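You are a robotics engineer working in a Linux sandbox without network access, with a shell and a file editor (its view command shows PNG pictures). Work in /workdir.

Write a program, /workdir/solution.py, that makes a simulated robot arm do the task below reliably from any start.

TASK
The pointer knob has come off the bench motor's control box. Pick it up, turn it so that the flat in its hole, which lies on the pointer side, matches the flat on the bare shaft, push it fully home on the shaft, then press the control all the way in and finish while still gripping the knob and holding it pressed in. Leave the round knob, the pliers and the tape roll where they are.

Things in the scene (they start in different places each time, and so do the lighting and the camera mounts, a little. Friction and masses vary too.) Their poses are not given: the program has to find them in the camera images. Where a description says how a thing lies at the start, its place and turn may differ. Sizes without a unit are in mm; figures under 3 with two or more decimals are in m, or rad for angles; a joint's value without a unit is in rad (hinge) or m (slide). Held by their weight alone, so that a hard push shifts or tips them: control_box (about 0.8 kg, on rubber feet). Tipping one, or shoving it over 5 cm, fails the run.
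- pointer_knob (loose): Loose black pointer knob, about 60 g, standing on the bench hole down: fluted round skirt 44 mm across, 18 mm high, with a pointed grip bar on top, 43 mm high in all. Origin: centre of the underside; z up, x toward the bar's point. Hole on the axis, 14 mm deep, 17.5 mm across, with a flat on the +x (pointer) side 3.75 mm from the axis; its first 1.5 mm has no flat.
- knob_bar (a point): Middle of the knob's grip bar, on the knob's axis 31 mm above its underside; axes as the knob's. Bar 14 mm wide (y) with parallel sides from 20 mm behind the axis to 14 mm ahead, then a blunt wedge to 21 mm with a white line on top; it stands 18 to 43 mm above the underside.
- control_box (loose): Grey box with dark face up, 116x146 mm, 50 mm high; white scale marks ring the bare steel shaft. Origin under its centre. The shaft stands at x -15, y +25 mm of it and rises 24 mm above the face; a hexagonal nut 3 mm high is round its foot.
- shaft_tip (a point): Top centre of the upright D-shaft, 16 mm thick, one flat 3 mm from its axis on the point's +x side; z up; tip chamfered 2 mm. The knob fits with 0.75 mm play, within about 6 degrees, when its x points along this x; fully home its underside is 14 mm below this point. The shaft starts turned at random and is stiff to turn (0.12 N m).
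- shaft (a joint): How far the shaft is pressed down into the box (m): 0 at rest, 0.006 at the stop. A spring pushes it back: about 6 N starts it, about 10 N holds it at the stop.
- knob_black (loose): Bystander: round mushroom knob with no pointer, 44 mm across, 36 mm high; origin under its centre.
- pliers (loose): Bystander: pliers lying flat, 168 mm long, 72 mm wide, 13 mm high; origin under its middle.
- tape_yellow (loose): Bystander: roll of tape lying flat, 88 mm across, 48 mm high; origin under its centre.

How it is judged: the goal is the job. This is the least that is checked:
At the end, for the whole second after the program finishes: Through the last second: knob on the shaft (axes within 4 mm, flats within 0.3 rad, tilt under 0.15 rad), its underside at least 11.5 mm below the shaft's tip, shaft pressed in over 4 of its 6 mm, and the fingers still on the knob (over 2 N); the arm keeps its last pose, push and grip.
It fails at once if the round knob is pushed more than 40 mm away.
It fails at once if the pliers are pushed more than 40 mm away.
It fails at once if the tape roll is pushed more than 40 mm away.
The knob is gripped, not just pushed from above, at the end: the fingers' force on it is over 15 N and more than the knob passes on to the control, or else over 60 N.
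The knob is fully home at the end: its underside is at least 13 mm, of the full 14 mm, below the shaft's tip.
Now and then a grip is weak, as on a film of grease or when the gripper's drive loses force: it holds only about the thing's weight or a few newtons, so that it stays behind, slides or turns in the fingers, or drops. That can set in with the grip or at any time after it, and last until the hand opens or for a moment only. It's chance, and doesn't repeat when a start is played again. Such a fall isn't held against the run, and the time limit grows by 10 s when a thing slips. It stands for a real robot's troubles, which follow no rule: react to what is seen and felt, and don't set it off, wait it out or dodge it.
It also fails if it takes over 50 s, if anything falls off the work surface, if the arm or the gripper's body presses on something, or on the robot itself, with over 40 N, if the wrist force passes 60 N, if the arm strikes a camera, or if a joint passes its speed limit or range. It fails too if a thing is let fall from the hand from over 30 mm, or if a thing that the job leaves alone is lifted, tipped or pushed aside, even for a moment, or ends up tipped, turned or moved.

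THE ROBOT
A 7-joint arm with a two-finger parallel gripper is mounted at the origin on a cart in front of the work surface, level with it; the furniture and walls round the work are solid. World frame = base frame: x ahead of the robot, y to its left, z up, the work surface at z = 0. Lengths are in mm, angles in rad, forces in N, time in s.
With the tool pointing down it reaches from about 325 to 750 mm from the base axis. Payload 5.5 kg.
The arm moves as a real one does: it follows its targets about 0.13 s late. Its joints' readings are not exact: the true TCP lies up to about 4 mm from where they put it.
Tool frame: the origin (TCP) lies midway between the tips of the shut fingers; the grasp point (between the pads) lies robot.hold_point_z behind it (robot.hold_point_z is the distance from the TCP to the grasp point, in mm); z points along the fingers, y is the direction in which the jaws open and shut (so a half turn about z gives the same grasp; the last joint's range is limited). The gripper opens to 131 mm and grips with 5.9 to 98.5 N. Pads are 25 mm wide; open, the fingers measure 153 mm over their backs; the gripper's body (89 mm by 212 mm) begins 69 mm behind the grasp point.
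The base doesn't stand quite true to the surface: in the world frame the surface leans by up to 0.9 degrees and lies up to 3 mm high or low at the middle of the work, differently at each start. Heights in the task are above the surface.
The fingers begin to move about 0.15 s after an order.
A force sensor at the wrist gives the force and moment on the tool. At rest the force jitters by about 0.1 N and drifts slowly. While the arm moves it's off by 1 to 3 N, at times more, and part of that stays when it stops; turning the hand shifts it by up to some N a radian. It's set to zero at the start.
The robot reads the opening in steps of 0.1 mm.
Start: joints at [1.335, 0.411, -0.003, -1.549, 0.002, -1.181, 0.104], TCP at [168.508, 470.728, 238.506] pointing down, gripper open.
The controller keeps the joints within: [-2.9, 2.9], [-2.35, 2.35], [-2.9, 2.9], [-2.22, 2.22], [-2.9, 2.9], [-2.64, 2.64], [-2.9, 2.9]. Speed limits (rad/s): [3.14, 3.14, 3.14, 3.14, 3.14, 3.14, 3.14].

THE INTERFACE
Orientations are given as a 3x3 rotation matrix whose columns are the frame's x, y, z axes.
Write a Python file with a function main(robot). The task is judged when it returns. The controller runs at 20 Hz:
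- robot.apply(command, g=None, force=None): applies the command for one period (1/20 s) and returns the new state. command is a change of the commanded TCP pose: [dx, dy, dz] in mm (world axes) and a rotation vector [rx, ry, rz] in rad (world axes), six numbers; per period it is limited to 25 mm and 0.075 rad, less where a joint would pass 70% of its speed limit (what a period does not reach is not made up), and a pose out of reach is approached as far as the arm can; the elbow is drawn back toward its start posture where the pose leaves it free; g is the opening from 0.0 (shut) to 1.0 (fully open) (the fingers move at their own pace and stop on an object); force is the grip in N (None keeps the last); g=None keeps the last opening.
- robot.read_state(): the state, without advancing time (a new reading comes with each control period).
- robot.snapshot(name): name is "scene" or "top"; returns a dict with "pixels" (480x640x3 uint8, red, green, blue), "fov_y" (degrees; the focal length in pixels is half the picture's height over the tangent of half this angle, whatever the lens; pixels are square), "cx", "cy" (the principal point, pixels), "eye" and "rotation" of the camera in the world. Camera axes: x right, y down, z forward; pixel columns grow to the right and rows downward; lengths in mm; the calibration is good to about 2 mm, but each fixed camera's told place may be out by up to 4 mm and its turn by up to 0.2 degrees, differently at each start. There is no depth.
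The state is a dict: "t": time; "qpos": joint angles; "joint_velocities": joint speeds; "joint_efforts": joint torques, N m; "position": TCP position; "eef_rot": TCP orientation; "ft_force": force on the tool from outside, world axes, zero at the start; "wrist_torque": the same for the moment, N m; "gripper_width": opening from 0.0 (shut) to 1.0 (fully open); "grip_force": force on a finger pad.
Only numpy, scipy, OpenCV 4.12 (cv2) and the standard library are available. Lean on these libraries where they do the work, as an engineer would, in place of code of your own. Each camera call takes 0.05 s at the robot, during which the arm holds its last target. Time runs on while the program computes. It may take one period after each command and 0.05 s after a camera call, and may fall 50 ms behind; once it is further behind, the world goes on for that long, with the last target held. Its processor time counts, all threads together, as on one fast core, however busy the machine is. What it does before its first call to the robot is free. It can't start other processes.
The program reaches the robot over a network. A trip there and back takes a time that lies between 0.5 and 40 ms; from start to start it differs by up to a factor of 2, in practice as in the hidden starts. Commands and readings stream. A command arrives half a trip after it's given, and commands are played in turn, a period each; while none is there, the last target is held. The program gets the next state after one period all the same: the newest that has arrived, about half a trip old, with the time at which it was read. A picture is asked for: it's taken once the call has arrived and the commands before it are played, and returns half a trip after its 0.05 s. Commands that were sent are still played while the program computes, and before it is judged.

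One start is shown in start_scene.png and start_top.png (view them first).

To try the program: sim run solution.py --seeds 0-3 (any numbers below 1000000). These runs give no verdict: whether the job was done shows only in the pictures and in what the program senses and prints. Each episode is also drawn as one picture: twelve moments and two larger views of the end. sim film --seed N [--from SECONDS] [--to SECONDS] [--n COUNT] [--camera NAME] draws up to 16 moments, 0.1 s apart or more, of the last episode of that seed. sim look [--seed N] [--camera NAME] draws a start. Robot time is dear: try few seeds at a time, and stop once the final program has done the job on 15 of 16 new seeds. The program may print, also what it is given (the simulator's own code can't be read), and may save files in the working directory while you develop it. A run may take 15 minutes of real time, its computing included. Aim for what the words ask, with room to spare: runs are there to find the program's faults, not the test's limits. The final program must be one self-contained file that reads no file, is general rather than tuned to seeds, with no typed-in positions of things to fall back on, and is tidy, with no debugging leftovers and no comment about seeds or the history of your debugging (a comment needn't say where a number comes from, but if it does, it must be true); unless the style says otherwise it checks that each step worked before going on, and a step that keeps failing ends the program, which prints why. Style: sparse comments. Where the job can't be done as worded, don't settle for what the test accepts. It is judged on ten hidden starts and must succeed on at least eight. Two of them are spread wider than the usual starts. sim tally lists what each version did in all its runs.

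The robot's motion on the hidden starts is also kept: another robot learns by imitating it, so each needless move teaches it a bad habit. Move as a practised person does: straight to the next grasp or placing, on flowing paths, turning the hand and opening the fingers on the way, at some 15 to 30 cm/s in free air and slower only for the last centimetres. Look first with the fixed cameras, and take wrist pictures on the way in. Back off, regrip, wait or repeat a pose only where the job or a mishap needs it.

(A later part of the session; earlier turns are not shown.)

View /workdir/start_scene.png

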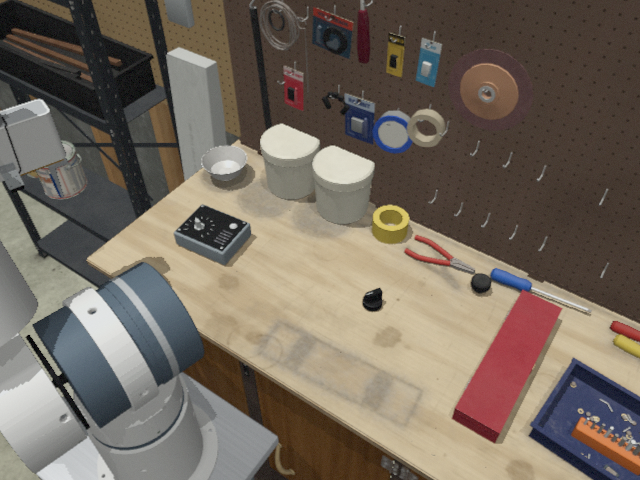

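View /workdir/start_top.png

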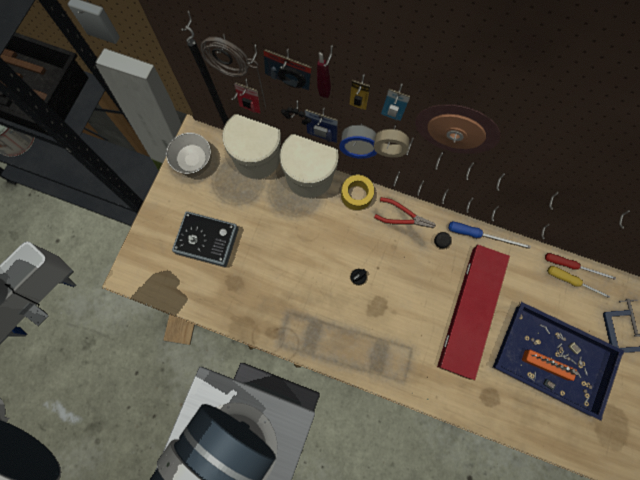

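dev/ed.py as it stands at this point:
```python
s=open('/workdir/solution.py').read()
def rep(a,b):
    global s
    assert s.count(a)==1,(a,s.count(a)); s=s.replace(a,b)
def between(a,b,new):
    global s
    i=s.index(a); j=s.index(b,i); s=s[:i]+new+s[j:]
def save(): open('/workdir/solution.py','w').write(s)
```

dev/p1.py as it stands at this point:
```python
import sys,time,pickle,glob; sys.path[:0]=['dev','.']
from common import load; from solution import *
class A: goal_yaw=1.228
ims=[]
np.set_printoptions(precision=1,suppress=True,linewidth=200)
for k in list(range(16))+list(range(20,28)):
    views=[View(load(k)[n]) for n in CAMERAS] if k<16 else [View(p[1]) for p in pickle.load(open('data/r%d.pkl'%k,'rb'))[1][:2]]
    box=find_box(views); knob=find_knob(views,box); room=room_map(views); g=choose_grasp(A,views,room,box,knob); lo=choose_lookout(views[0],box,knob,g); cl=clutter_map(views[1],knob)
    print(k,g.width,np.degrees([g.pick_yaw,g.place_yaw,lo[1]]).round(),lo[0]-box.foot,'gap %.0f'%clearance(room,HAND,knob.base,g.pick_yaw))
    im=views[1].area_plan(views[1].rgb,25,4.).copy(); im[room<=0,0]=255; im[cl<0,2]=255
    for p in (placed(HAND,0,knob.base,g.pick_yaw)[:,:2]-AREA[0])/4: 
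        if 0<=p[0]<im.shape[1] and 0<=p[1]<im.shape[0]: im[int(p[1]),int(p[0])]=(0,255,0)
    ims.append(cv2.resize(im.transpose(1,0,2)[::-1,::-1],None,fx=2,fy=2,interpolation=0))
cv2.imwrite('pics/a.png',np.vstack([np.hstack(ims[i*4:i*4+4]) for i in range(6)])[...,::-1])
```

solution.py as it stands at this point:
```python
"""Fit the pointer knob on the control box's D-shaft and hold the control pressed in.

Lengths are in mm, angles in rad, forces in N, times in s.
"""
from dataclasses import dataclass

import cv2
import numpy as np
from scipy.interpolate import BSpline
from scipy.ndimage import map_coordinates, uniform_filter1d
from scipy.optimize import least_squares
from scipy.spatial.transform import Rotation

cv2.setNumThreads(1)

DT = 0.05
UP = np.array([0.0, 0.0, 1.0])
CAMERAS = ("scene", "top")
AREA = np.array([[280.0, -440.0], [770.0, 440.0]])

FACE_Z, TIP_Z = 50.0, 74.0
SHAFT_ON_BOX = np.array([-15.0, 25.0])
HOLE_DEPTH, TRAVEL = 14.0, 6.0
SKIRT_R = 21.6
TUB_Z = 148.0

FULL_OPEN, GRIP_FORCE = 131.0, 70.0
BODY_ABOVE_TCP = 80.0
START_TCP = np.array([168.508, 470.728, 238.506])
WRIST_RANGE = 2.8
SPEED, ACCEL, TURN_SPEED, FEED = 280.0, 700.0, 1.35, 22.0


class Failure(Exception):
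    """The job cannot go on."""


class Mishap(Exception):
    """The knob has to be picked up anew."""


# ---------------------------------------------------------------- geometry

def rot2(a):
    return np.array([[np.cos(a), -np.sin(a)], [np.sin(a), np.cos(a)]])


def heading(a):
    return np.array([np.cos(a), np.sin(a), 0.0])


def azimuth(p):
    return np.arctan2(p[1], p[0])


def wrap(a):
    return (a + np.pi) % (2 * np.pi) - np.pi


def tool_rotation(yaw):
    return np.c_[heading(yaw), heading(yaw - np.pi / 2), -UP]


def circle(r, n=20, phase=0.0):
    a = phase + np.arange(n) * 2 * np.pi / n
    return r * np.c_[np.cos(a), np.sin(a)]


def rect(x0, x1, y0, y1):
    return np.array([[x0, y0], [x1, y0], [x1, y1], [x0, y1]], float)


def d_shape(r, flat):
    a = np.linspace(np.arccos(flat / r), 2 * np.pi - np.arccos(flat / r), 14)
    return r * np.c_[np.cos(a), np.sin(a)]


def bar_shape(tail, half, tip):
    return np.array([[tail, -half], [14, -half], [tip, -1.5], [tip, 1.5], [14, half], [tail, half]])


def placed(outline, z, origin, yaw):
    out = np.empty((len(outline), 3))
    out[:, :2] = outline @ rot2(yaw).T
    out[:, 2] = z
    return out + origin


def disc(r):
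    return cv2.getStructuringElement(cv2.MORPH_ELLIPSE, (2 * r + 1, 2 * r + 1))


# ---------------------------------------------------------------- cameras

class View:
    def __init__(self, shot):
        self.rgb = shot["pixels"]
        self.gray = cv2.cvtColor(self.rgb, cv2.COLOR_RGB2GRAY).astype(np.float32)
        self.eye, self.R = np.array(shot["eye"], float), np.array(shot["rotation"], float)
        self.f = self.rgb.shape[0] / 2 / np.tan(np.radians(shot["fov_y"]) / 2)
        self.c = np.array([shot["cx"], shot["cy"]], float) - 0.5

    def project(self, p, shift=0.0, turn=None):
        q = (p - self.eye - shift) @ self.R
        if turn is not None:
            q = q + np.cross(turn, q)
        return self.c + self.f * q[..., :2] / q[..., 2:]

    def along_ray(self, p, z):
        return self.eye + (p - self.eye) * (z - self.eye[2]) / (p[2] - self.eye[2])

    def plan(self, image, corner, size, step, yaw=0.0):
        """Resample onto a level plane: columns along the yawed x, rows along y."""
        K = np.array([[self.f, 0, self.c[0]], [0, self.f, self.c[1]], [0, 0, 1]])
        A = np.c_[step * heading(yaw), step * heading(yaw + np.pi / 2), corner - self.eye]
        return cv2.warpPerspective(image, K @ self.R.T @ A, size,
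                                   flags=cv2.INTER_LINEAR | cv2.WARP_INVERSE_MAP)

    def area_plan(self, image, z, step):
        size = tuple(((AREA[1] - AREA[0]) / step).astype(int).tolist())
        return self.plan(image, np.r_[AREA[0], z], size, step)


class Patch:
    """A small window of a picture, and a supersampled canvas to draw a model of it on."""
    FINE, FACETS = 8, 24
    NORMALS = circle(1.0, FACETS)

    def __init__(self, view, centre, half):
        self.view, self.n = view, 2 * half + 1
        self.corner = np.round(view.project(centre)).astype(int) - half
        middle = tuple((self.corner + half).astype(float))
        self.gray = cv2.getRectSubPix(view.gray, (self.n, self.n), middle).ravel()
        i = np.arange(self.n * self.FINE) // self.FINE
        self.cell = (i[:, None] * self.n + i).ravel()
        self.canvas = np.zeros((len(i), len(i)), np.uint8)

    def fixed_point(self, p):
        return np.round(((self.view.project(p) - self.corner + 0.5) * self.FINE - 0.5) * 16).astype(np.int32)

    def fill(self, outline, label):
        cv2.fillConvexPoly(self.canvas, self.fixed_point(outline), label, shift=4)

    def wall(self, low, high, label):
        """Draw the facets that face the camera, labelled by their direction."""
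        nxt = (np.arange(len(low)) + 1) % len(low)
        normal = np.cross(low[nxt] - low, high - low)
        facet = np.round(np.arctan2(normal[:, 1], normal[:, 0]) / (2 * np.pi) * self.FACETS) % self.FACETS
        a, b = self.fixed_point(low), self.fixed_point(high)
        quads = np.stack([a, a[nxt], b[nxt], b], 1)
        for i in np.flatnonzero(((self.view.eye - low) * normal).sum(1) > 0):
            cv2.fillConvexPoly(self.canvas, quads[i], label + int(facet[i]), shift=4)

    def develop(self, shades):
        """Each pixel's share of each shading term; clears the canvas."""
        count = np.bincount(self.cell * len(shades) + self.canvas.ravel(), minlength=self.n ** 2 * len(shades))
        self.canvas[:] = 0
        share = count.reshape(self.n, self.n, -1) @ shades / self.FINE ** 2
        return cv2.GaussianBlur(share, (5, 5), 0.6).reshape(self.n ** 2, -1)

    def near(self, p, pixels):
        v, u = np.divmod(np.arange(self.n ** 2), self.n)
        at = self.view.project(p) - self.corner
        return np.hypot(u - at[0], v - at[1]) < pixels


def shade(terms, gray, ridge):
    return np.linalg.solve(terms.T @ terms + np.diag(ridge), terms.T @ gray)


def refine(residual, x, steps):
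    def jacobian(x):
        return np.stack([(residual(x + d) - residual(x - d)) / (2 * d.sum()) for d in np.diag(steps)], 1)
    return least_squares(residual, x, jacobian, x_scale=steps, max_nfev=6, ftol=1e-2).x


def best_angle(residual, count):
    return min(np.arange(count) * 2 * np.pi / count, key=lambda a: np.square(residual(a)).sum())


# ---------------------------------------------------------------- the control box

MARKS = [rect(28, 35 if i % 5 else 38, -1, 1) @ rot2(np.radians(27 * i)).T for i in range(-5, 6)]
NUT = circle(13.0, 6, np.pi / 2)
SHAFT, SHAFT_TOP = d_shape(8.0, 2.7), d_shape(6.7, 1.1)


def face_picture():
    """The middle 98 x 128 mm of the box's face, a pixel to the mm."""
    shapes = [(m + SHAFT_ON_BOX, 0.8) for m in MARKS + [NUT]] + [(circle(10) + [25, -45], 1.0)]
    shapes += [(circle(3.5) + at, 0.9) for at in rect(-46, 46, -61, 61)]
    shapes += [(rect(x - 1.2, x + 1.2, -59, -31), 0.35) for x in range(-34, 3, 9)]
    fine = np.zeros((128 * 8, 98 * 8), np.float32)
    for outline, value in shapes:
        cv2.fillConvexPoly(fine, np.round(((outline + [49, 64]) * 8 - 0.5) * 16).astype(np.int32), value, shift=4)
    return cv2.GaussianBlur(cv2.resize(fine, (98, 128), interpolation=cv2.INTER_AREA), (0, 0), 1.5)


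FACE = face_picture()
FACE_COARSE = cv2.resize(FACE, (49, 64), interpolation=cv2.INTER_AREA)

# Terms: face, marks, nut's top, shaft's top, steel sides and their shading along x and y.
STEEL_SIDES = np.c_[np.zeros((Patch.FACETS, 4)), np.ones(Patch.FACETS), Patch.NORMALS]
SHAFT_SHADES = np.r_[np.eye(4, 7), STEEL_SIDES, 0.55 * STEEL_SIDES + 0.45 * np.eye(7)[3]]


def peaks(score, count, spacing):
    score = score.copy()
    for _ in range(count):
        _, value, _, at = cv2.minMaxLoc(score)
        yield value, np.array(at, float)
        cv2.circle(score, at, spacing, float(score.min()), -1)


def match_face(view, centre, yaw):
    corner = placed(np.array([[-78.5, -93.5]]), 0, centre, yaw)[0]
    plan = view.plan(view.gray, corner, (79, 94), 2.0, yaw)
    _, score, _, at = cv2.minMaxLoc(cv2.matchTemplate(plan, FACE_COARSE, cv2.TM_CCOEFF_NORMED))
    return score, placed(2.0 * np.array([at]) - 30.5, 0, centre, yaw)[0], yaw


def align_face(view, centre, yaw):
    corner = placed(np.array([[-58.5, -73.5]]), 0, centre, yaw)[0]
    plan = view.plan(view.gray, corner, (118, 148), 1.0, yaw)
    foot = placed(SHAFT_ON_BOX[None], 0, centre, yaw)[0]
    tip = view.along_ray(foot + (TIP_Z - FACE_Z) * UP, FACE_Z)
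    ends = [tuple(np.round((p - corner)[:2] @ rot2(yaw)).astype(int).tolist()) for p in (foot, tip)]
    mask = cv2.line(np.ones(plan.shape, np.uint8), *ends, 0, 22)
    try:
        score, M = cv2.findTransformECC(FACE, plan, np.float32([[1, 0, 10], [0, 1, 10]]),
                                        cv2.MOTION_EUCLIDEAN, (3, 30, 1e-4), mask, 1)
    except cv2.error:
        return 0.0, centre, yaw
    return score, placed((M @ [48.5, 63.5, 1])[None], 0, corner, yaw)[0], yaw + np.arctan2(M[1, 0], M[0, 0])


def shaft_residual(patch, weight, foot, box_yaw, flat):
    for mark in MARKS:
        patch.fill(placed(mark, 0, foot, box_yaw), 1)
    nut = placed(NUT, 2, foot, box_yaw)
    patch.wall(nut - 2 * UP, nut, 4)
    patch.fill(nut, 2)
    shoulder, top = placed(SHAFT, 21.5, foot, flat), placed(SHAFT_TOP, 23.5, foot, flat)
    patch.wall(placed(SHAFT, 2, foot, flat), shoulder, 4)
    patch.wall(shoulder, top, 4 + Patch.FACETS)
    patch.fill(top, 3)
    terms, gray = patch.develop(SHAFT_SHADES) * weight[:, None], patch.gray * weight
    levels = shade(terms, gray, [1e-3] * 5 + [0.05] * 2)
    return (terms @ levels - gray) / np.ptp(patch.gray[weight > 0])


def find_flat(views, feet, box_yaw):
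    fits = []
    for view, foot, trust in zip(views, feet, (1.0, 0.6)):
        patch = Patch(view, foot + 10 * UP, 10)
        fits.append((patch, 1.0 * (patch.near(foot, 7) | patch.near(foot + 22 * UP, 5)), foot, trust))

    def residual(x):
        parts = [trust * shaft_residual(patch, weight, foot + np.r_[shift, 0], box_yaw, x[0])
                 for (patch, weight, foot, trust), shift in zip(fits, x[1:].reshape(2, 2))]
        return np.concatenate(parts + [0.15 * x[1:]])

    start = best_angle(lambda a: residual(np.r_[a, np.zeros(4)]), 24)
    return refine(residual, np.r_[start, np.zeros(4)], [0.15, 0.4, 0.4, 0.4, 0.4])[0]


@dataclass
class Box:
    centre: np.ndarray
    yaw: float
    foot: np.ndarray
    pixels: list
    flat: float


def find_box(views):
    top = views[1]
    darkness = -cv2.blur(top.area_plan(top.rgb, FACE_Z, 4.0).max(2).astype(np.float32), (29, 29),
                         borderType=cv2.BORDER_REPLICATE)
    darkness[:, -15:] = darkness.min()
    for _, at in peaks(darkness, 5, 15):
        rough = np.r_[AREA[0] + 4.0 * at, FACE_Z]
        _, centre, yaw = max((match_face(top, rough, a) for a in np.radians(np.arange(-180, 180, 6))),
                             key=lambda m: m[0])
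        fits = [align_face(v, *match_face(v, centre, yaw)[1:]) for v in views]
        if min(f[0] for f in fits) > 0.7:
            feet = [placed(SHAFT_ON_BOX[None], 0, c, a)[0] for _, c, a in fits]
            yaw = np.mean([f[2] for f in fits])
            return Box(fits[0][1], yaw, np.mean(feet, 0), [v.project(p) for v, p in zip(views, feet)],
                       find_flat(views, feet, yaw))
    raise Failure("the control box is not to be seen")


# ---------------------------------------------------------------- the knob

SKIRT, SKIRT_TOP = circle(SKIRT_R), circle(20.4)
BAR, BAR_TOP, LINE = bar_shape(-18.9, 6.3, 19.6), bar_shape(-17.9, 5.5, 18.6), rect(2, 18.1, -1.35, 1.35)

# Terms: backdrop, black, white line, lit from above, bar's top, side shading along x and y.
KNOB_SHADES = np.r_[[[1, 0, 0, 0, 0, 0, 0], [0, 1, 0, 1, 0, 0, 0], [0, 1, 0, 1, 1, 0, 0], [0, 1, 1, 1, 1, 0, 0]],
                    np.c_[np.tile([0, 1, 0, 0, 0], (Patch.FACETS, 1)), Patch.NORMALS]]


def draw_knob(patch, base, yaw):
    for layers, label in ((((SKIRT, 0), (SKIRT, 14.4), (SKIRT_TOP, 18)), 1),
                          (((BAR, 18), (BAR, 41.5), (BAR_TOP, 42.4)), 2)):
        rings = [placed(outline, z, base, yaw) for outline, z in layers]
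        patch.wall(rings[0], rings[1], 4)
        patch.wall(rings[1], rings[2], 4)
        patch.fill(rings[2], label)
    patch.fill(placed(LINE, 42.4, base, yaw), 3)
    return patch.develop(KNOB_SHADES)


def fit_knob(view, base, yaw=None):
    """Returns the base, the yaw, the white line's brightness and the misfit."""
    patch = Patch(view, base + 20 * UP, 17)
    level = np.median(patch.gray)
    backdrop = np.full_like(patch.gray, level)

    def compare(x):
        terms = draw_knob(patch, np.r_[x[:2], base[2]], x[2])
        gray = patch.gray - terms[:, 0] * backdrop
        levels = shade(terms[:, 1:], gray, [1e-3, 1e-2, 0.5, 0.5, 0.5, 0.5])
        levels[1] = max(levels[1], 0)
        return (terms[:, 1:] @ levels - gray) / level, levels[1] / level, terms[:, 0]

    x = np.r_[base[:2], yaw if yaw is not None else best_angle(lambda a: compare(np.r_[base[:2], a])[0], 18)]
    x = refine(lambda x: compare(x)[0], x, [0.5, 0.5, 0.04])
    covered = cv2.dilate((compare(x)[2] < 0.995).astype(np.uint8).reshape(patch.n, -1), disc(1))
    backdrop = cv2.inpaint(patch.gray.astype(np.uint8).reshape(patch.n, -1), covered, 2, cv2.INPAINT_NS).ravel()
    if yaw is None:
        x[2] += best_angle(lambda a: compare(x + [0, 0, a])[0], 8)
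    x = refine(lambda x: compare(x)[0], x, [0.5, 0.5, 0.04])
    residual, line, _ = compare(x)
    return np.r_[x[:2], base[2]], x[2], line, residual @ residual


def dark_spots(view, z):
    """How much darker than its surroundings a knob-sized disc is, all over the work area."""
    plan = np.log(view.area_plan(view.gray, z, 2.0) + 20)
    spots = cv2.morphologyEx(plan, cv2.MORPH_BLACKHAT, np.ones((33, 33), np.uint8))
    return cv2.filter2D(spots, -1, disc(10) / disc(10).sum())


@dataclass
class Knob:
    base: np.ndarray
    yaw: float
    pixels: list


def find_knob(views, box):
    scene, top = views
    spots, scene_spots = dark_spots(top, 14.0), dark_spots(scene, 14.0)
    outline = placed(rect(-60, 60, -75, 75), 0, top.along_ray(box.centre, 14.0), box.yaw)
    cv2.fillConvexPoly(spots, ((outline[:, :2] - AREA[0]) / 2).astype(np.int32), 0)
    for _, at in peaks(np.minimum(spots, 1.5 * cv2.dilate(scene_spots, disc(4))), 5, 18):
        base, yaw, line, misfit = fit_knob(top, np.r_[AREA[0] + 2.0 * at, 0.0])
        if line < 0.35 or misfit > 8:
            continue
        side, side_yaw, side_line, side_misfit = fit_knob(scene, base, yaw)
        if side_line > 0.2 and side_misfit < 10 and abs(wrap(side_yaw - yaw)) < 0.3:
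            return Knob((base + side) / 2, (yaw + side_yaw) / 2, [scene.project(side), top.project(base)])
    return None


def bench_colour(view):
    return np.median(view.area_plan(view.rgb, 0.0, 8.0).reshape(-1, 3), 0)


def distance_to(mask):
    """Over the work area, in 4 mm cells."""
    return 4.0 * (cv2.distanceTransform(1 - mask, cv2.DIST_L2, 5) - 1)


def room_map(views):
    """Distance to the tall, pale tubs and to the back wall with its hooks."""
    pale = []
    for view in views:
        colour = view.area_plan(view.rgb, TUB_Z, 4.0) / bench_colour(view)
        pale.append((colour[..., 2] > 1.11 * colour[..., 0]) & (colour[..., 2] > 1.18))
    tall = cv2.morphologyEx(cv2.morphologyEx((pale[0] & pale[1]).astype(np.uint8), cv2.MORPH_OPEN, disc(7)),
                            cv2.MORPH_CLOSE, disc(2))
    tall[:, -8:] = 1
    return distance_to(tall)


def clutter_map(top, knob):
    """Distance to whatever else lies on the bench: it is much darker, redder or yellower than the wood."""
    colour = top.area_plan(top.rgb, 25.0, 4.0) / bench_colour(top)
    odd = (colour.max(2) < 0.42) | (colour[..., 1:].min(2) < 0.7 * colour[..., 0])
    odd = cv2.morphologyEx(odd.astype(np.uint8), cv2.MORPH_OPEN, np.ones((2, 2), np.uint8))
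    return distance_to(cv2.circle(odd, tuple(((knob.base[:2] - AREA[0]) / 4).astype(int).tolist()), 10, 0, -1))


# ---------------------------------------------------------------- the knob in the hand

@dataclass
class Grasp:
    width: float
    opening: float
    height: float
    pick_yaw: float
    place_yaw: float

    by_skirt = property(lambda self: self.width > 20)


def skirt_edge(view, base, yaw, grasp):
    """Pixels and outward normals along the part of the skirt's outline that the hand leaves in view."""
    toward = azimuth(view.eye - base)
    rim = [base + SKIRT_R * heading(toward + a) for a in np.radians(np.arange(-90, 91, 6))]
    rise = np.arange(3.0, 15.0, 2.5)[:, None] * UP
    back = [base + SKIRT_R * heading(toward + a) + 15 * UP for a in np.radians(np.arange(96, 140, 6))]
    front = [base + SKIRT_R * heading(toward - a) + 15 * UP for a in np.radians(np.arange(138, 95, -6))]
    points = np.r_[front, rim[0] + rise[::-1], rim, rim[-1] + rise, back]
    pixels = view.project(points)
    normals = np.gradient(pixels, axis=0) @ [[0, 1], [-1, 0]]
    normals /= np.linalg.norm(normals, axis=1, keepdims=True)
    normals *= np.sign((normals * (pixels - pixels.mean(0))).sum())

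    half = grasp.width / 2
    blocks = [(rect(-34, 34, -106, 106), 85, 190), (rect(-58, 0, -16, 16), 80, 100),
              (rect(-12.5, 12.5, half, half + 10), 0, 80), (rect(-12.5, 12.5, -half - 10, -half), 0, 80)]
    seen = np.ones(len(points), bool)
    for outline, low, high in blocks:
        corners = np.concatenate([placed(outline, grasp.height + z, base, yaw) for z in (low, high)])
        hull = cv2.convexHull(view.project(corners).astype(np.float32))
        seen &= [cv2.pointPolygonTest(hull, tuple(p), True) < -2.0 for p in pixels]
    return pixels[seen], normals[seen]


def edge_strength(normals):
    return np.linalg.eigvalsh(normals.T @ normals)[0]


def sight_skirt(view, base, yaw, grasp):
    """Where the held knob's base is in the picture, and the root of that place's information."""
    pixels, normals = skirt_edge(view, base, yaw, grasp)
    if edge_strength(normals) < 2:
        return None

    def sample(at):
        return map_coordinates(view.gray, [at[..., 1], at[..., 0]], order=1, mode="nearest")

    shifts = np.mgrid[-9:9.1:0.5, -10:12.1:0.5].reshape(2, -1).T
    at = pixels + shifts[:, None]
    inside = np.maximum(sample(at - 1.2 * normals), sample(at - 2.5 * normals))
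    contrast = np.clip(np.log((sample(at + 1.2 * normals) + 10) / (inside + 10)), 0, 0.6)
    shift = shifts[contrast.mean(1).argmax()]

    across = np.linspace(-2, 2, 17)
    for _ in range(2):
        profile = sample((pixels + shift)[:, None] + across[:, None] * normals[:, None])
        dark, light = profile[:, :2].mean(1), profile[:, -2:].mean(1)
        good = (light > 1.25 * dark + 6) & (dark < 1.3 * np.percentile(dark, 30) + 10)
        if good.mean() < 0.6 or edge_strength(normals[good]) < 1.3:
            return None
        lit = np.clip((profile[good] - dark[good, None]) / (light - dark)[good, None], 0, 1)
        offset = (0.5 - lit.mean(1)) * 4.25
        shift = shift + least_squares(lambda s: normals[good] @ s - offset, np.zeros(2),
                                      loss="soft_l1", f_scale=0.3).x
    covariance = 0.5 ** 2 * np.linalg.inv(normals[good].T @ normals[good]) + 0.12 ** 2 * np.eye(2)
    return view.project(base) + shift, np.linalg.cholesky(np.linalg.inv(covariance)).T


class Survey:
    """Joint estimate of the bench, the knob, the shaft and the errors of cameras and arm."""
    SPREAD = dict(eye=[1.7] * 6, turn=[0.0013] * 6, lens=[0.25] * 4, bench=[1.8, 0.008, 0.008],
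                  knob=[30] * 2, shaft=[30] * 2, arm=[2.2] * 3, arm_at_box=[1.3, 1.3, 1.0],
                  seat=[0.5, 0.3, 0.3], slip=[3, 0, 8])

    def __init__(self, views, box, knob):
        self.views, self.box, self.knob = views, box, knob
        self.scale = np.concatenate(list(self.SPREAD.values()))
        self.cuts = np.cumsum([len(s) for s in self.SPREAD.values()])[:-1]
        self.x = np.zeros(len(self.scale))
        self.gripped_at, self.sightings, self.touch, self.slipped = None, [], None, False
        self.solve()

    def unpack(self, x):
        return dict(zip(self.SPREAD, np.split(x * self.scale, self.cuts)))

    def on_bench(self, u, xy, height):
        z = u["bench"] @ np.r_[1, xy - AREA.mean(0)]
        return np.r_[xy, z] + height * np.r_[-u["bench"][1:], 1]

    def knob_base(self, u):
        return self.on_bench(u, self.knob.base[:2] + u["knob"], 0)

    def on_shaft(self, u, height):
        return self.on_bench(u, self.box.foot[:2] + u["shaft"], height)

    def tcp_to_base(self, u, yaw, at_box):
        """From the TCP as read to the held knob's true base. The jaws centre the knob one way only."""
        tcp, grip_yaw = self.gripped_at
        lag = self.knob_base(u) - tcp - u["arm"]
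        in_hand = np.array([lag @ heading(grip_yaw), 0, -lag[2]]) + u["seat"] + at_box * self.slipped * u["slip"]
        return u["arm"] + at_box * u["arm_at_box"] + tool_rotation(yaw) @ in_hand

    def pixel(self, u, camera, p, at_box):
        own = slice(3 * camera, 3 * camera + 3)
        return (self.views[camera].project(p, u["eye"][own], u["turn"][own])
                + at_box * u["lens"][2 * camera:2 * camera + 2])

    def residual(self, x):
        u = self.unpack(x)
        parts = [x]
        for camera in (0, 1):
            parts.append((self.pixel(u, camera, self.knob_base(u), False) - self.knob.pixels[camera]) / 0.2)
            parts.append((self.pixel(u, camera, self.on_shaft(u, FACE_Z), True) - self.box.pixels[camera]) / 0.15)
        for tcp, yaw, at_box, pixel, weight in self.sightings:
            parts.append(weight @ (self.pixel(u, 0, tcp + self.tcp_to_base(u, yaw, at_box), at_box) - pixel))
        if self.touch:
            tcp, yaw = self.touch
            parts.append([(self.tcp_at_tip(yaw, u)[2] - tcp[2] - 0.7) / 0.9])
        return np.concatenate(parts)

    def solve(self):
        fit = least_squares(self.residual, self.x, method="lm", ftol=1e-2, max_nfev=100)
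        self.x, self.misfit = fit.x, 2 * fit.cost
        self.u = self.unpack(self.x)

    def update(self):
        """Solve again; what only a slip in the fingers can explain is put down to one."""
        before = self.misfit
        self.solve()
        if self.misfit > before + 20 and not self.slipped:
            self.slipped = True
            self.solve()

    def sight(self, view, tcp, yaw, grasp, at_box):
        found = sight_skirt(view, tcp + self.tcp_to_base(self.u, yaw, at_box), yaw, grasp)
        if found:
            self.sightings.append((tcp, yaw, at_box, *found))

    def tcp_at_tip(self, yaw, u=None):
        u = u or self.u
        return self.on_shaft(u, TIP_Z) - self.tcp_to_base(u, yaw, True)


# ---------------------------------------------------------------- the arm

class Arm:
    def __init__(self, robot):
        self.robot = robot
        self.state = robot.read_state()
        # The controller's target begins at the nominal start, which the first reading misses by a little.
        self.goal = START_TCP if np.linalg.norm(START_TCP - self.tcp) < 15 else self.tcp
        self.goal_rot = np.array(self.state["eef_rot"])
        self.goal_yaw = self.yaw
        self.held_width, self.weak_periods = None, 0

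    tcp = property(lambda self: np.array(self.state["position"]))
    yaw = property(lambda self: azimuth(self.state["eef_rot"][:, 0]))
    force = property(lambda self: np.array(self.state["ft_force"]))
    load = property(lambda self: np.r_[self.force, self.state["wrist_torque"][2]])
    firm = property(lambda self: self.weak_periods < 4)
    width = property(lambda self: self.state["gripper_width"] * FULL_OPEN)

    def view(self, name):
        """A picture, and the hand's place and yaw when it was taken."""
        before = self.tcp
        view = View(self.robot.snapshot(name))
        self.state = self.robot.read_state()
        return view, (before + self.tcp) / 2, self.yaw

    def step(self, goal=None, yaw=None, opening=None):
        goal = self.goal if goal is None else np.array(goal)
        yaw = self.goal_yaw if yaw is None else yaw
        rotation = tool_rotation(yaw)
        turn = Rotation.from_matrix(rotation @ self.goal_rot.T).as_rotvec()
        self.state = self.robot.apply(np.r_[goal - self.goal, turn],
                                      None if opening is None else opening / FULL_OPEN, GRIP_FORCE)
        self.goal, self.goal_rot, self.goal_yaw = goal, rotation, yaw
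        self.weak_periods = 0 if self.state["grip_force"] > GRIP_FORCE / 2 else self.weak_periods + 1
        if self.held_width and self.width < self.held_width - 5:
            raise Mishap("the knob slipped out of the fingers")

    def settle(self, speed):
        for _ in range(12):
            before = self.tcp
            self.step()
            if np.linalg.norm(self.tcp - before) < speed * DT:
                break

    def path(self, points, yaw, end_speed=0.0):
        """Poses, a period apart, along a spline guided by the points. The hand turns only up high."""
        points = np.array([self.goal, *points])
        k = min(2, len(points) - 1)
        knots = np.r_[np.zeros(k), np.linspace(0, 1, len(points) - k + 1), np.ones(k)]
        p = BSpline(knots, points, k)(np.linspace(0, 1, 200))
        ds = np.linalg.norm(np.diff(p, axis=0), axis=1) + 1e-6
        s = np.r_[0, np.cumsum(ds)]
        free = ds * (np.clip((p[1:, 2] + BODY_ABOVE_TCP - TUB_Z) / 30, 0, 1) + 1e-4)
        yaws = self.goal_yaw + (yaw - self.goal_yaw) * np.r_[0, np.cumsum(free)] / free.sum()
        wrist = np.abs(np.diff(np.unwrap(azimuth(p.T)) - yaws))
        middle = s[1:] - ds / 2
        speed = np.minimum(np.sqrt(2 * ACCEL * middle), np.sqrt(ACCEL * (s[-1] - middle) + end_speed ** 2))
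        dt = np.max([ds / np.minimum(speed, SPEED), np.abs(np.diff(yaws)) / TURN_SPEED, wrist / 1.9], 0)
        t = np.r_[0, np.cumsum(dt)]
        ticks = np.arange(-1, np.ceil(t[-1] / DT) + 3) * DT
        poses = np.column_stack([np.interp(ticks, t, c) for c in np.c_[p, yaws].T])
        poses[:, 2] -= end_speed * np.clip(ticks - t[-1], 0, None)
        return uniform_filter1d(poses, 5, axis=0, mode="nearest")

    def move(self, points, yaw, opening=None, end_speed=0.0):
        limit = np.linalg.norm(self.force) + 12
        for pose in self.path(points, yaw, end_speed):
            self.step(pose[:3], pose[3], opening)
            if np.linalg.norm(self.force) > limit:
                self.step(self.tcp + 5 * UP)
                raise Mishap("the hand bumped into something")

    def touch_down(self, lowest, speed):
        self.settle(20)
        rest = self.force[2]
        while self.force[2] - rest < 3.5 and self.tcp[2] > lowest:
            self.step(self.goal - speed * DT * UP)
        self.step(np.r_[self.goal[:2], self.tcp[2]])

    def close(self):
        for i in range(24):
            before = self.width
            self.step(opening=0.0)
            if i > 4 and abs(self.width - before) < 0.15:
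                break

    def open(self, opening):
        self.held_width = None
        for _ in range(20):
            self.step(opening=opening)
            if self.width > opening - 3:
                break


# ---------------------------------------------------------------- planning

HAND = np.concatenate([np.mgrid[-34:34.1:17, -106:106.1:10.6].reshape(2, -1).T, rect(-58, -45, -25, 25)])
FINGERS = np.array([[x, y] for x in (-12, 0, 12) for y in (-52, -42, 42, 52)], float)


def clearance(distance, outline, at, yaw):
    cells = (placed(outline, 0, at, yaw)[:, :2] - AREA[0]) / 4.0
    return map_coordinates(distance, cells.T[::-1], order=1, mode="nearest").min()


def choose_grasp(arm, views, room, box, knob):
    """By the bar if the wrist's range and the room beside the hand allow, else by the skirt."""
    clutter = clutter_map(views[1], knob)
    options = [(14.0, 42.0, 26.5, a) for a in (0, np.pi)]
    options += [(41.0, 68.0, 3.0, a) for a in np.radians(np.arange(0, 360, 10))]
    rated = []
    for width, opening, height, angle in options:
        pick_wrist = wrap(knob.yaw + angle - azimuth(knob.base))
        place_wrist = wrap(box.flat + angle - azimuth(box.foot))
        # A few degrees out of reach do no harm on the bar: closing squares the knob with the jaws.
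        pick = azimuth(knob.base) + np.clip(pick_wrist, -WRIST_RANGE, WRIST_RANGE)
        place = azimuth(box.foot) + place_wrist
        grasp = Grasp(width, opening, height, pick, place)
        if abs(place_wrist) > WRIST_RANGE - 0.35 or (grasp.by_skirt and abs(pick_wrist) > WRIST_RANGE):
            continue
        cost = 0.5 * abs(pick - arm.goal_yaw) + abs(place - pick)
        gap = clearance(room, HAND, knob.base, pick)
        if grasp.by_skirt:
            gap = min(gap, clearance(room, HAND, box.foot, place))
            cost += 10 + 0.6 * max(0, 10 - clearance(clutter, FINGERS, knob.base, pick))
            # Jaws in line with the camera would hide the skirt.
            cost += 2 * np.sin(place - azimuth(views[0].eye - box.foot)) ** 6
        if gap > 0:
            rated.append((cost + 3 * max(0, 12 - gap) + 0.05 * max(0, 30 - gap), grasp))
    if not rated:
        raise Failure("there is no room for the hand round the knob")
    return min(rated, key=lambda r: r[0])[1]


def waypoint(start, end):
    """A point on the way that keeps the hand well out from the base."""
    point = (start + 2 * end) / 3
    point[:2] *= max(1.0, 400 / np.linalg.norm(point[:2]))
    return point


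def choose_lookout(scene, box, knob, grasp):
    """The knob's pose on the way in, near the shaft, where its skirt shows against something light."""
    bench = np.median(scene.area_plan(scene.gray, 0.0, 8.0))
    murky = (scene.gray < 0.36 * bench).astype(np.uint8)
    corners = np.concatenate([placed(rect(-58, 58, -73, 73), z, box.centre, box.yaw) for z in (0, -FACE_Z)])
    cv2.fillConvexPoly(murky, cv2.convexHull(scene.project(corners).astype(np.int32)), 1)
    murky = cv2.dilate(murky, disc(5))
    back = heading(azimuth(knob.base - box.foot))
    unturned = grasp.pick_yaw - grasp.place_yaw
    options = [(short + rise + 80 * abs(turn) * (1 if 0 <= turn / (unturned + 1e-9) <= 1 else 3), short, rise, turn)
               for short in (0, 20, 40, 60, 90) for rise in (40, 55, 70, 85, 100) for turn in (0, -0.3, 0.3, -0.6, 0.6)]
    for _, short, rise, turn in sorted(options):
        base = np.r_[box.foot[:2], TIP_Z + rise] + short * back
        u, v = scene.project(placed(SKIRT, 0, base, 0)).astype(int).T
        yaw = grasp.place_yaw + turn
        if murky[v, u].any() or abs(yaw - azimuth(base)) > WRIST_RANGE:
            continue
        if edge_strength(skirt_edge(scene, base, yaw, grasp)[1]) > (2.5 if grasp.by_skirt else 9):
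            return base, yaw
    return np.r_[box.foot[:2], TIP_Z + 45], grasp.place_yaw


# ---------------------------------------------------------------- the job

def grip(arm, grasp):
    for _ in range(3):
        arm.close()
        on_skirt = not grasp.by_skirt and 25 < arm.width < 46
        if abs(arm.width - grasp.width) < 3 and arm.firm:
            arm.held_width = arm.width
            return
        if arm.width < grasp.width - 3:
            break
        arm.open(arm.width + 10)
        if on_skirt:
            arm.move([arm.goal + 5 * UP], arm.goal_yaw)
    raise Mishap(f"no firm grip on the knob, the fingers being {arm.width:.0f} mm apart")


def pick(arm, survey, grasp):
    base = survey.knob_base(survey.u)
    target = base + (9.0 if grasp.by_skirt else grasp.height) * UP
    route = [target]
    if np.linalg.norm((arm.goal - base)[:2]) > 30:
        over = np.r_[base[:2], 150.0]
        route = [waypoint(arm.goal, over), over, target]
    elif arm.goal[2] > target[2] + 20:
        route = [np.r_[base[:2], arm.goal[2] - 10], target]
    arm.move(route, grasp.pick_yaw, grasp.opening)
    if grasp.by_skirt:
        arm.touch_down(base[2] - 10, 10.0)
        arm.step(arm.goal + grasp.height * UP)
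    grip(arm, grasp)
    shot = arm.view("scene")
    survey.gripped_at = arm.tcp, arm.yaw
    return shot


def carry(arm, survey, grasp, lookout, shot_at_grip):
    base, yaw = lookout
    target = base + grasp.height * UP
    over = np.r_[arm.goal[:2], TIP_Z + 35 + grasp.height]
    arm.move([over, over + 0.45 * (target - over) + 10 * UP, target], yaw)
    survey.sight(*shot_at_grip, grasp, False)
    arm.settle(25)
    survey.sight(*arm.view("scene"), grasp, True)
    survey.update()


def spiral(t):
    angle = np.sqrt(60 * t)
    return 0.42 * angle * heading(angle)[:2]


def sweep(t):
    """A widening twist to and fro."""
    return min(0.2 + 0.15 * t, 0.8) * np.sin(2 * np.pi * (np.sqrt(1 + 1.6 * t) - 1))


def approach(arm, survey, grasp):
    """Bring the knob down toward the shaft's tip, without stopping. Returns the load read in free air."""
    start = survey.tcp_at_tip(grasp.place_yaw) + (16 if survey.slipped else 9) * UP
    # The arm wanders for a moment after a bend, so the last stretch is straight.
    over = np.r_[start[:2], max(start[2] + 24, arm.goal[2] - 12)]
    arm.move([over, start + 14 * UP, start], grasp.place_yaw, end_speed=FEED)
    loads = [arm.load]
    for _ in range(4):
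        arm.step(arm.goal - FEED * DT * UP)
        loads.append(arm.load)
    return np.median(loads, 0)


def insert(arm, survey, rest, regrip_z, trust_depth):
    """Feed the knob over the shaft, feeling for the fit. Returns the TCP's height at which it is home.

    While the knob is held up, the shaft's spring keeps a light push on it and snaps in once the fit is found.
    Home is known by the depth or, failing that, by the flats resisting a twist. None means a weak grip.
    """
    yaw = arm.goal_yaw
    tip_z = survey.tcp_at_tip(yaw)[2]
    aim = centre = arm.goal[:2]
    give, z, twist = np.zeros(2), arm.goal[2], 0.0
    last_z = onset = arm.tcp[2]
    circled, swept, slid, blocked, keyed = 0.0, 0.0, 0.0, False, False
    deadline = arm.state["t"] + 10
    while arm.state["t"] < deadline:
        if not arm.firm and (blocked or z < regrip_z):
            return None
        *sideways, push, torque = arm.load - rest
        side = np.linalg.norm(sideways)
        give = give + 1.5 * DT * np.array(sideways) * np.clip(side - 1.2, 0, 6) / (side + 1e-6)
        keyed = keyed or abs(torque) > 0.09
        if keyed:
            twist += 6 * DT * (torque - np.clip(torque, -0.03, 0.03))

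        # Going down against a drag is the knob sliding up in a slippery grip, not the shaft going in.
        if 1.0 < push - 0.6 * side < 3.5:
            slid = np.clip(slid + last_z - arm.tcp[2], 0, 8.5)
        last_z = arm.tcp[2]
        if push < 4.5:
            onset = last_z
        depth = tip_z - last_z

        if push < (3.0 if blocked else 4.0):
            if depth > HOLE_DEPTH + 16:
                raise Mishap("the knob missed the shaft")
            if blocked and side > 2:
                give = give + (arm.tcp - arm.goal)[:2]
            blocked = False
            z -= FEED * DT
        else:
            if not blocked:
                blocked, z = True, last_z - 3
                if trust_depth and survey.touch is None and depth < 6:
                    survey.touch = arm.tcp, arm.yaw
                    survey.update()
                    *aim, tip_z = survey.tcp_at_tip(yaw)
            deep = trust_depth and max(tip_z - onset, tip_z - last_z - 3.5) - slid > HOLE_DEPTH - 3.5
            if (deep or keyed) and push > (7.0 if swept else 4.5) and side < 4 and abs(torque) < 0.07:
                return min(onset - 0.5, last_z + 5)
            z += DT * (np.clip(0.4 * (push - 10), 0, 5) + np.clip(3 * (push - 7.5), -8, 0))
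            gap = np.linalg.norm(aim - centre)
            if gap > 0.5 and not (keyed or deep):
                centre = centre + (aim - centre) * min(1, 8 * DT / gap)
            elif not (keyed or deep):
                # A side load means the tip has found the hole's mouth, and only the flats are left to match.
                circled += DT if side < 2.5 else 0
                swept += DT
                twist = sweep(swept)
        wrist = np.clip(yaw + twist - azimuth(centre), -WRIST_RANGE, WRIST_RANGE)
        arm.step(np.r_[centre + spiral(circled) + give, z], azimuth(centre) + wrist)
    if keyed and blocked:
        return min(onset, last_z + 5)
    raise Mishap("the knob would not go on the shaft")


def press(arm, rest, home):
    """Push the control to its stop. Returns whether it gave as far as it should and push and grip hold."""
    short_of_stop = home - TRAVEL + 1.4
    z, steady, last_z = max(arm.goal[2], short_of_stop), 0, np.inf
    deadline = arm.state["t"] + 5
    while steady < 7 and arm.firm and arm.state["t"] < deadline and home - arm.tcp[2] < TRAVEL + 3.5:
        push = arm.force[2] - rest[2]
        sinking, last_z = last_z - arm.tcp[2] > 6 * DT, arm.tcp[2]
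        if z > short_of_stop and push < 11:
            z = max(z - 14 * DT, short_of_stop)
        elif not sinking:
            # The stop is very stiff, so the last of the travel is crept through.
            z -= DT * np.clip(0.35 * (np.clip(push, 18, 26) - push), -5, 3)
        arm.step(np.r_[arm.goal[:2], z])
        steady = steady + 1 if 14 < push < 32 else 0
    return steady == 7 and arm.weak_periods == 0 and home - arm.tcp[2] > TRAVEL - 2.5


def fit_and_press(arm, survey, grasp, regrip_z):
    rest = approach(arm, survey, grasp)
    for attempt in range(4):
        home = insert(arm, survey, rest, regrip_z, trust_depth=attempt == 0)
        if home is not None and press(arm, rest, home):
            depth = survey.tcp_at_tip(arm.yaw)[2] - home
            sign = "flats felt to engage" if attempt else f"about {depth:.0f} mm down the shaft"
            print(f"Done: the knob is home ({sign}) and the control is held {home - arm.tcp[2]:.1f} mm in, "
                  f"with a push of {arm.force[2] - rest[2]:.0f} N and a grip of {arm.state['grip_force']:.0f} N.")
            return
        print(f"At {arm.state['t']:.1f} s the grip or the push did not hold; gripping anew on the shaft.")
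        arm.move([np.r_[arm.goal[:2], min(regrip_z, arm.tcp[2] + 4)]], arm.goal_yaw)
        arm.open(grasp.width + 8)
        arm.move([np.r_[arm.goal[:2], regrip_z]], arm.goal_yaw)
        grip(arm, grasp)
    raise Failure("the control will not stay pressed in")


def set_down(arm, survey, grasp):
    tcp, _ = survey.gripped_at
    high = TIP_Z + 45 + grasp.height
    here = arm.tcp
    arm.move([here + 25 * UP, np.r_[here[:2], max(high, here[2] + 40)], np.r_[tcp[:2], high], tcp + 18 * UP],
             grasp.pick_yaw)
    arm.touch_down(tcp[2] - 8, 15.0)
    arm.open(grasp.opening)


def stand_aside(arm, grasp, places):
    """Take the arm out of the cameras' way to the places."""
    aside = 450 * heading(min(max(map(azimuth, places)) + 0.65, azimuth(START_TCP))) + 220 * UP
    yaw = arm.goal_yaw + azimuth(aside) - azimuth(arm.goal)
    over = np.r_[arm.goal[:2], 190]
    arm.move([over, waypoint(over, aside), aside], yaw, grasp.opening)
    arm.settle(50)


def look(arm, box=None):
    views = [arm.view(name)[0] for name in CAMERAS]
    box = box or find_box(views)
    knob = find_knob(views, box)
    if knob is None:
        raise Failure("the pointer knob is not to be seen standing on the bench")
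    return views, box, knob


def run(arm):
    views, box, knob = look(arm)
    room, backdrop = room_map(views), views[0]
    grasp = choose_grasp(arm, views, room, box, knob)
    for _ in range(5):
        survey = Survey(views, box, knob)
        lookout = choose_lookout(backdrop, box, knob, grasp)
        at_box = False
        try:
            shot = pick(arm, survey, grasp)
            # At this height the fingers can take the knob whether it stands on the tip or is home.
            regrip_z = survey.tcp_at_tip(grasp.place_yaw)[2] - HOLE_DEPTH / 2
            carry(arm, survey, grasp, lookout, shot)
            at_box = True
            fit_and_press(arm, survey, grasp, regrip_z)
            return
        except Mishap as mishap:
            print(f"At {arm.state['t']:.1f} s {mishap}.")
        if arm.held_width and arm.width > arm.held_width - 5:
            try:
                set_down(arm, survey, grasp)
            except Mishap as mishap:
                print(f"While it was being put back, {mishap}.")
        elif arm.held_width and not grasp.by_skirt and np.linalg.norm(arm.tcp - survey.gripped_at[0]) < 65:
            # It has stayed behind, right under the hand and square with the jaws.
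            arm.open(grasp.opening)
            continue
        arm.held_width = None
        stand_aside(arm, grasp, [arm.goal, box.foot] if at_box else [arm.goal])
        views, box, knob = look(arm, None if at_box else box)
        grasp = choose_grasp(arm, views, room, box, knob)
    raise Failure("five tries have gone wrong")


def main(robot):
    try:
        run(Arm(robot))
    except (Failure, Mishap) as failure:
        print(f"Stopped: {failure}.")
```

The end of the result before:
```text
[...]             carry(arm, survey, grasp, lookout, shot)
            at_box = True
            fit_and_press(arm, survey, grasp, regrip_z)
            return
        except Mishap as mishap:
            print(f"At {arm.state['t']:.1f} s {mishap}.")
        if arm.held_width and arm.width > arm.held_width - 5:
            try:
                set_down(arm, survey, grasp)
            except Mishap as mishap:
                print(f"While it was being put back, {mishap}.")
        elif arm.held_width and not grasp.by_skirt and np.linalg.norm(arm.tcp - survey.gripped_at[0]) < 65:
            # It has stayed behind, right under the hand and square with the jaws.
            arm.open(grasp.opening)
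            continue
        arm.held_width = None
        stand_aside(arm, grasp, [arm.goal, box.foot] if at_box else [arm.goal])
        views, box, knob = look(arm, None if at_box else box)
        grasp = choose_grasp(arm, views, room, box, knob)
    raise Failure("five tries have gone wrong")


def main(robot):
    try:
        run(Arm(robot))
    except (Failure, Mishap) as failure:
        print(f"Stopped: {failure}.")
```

```bash
cd /workdir; python3 - <<'E'
import sys; sys.path.insert(0,'dev')
from ed import *
rep("""        goal = self.goal if goal is None else np.array(goal)
""","""        shift = np.zeros(3) if goal is None else goal - self.goal
        shift = shift * 18 / max(np.linalg.norm(shift), 18)
""")
rep("np.r_[goal - self.goal, turn]","np.r_[shift, turn]")
rep("self.goal_yaw = goal, rotation, yaw","self.goal_yaw = self.goal + shift, rotation, yaw")
rep("""                self.step(self.tcp + 5 * UP)
""","""                clear = self.tcp + 5 * UP
                for _ in range(3):
                    self.step(clear)
""")
rep("""    height: float
    pick_yaw""","""    height: float
    offset: float
    pick_yaw""")
rep("placed(outline, grasp.height + z, base, yaw) for z","placed(outline + [grasp.offset, 0], grasp.height + z, base, yaw)\n                                  for z")
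rep("for width, opening, height, angle in options:","for (width, opening, height, angle), offset in product(options, (0, -5, 5)):")
rep("from dataclasses import dataclass\n","from dataclasses import dataclass\nfrom itertools import product\n")
rep("Grasp(width, opening, height, pick, place)","Grasp(width, opening, height, offset, pick, place)")
rep("""abs(place - pick)
        gap = clearance(room, HAND, knob.base, pick)
""","""abs(place - pick) + 3.2 * abs(offset)
        gap = clearance(room, HAND + [offset, 0], knob.base, pick)
""")
rep("clearance(room, HAND, box.foot, place)","clearance(room, HAND + [offset, 0], box.foot, place)")
rep("        if gap > 0:\n","        if gap > (-3 if offset else 3):\n")
rep("""    base = survey.knob_base(survey.u)
    target""","""    base = survey.knob_base(survey.u) + grasp.offset * heading(grasp.pick_yaw)
    target""")
rep("""    start = survey.tcp_at_tip(grasp.place_yaw) + (16""","""    free_push = arm.force[2]
    start = survey.tcp_at_tip(grasp.place_yaw) + (16""")
rep("""    return np.median(loads, 0)
""","""    rest = np.median(loads, 0)
    if rest[2] > free_push + 3:
        rest[2] = free_push
    return rest
""")
rep("""            z += DT * (np.clip(0.4""","""            if push > 15:
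                z = max(z, last_z - 0.5)
            z += DT * (np.clip(0.4""")
between("def set_down","def stand_aside",'''def set_down(arm, survey, grasp):
    """Put the knob back where it was found, allowing for its hanging low in the fingers."""
    tcp, here = survey.gripped_at[0], arm.tcp
    hang = 18 if abs(arm.width - grasp.width) < 3 else 42
    high = TIP_Z + 25 + hang + grasp.height
    route = [here + 25 * UP, np.r_[here[:2], max(high, here[2] + 40)], np.r_[tcp[:2], high], tcp + hang * UP]
    arm.move(route, grasp.pick_yaw)
    arm.touch_down(tcp[2] - 8, 15.0)
    arm.open(grasp.opening)


''')
between("        if arm.held_width and arm.width > arm","        stand_aside(arm, grasp, [arm.goal, box",'''        if arm.held_width:
            barely_lifted = np.linalg.norm(arm.tcp - survey.gripped_at[0]) < 65
            arm.held_width = None
            arm.close()
            if arm.width > 8:
                set_down(arm, survey, grasp)
            elif barely_lifted and not grasp.by_skirt:
                # It has stayed behind, right under the hand and square with the jaws.
                arm.open(grasp.opening)
                continue
''')
rep("""    survey.gripped_at = arm.tcp, arm.yaw
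    return shot""","""    survey.gripped_at = arm.tcp, arm.yaw
    return shot""")
save()
E
awk 'length>120' solution.py; OMP_NUM_THREADS=1 python3 dev/p1.py | awk '{print $2}' | xargs; sim run solution.py --seeds 100-107 | sed 's/(forces.*limit)//' | grep -v printed
```

```text
14.0 14.0 14.0 14.0 14.0 41.0 14.0 14.0 14.0 14.0 41.0 14.0 14.0 41.0 14.0 14.0 14.0 14.0 14.0 14.0 14.0 14.0 14.0 14.0
seed 100: ran (10.58 s, 0.35 s of it while the program computed)
  peaks : {'wrist_N': 20.13, 'joint_speed': 0.36}
    Done: the knob is home (about 11 mm down the shaft) and the control is held 6.1 mm in, with a push of 20 N and a grip of 70 N.
seed 101: ran (11.79 s, 0.33 s of it while the program computed)
  peaks : {'wrist_N': 17.77, 'joint_speed': 0.43}
    Done: the knob is home (about 13 mm down the shaft) and the control is held 6.4 mm in, with a push of 18 N and a grip of 70 N.
seed 102: ran (10.57 s, 0.28 s of it while the program computed)
  peaks : {'wrist_N': 19.24, 'joint_speed': 0.46}
    Done: the knob is home (about 16 mm down the shaft) and the control is held 6.6 mm in, with a push of 19 N and a grip of 70 N.
seed 103: ran (11.19 s, 0.38 s of it while the program computed)
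  peaks : {'wrist_N': 24.93, 'joint_speed': 0.19}
    Done: the knob is home (about 14 mm down the shaft) and the control is held 6.2 mm in, with a push of 23 N and a grip of 70 N.
seed 104: ran (11.72 s, 0.26 s of it while the program computed)
  peaks : {'wrist_N': 18.64, 'joint_speed': 0.24}
    Done: the knob is home (about 13 mm down the shaft) and the control is held 6.1 mm in, with a push of 18 N and a grip of 70 N.
seed 105: ran (11.43 s, 0.29 s of it while the program computed)
  peaks : {'wrist_N': 17.3, 'joint_speed': 0.25}
    Done: the knob is home (about 11 mm down the shaft) and the control is held 6.7 mm in, with a push of 18 N and a grip of 70 N.
seed 106: ran (10.86 s, 0.28 s of it while the program computed)
  peaks : {'wrist_N': 25.29, 'joint_speed': 0.18}
    Done: the knob is home (about 16 mm down the shaft) and the control is held 6.1 mm in, with a push of 23 N and a grip of 70 N.
seed 107: ran (14.21 s, 0.26 s of it while the program computed)
  peaks : {'wrist_N': 18.38, 'joint_speed': 0.26}
    At 5.0 s the knob slipped out of the fingers.
    Done: the knob is home (about 14 mm down the shaft) and the control is held 6.4 mm in, with a push of 19 N and a grip of 70 N.
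seed 100 drawn, picture: /workdir/pics/film_58_100.png
seed 101 drawn, picture: /workdir/pics/film_58_101.png
seed 102 drawn, picture: /workdir/pics/film_58_102.png
seed 103 drawn, picture: /workdir/pics/film_58_103.png
seed 104 drawn, picture: /workdir/pics/film_58_104.png
seed 105 drawn, picture: /workdir/pics/film_58_105.png
seed 106 drawn, picture: /workdir/pics/film_58_106.png
seed 107 drawn, picture: /workdir/pics/film_58_107.png
8 run
```

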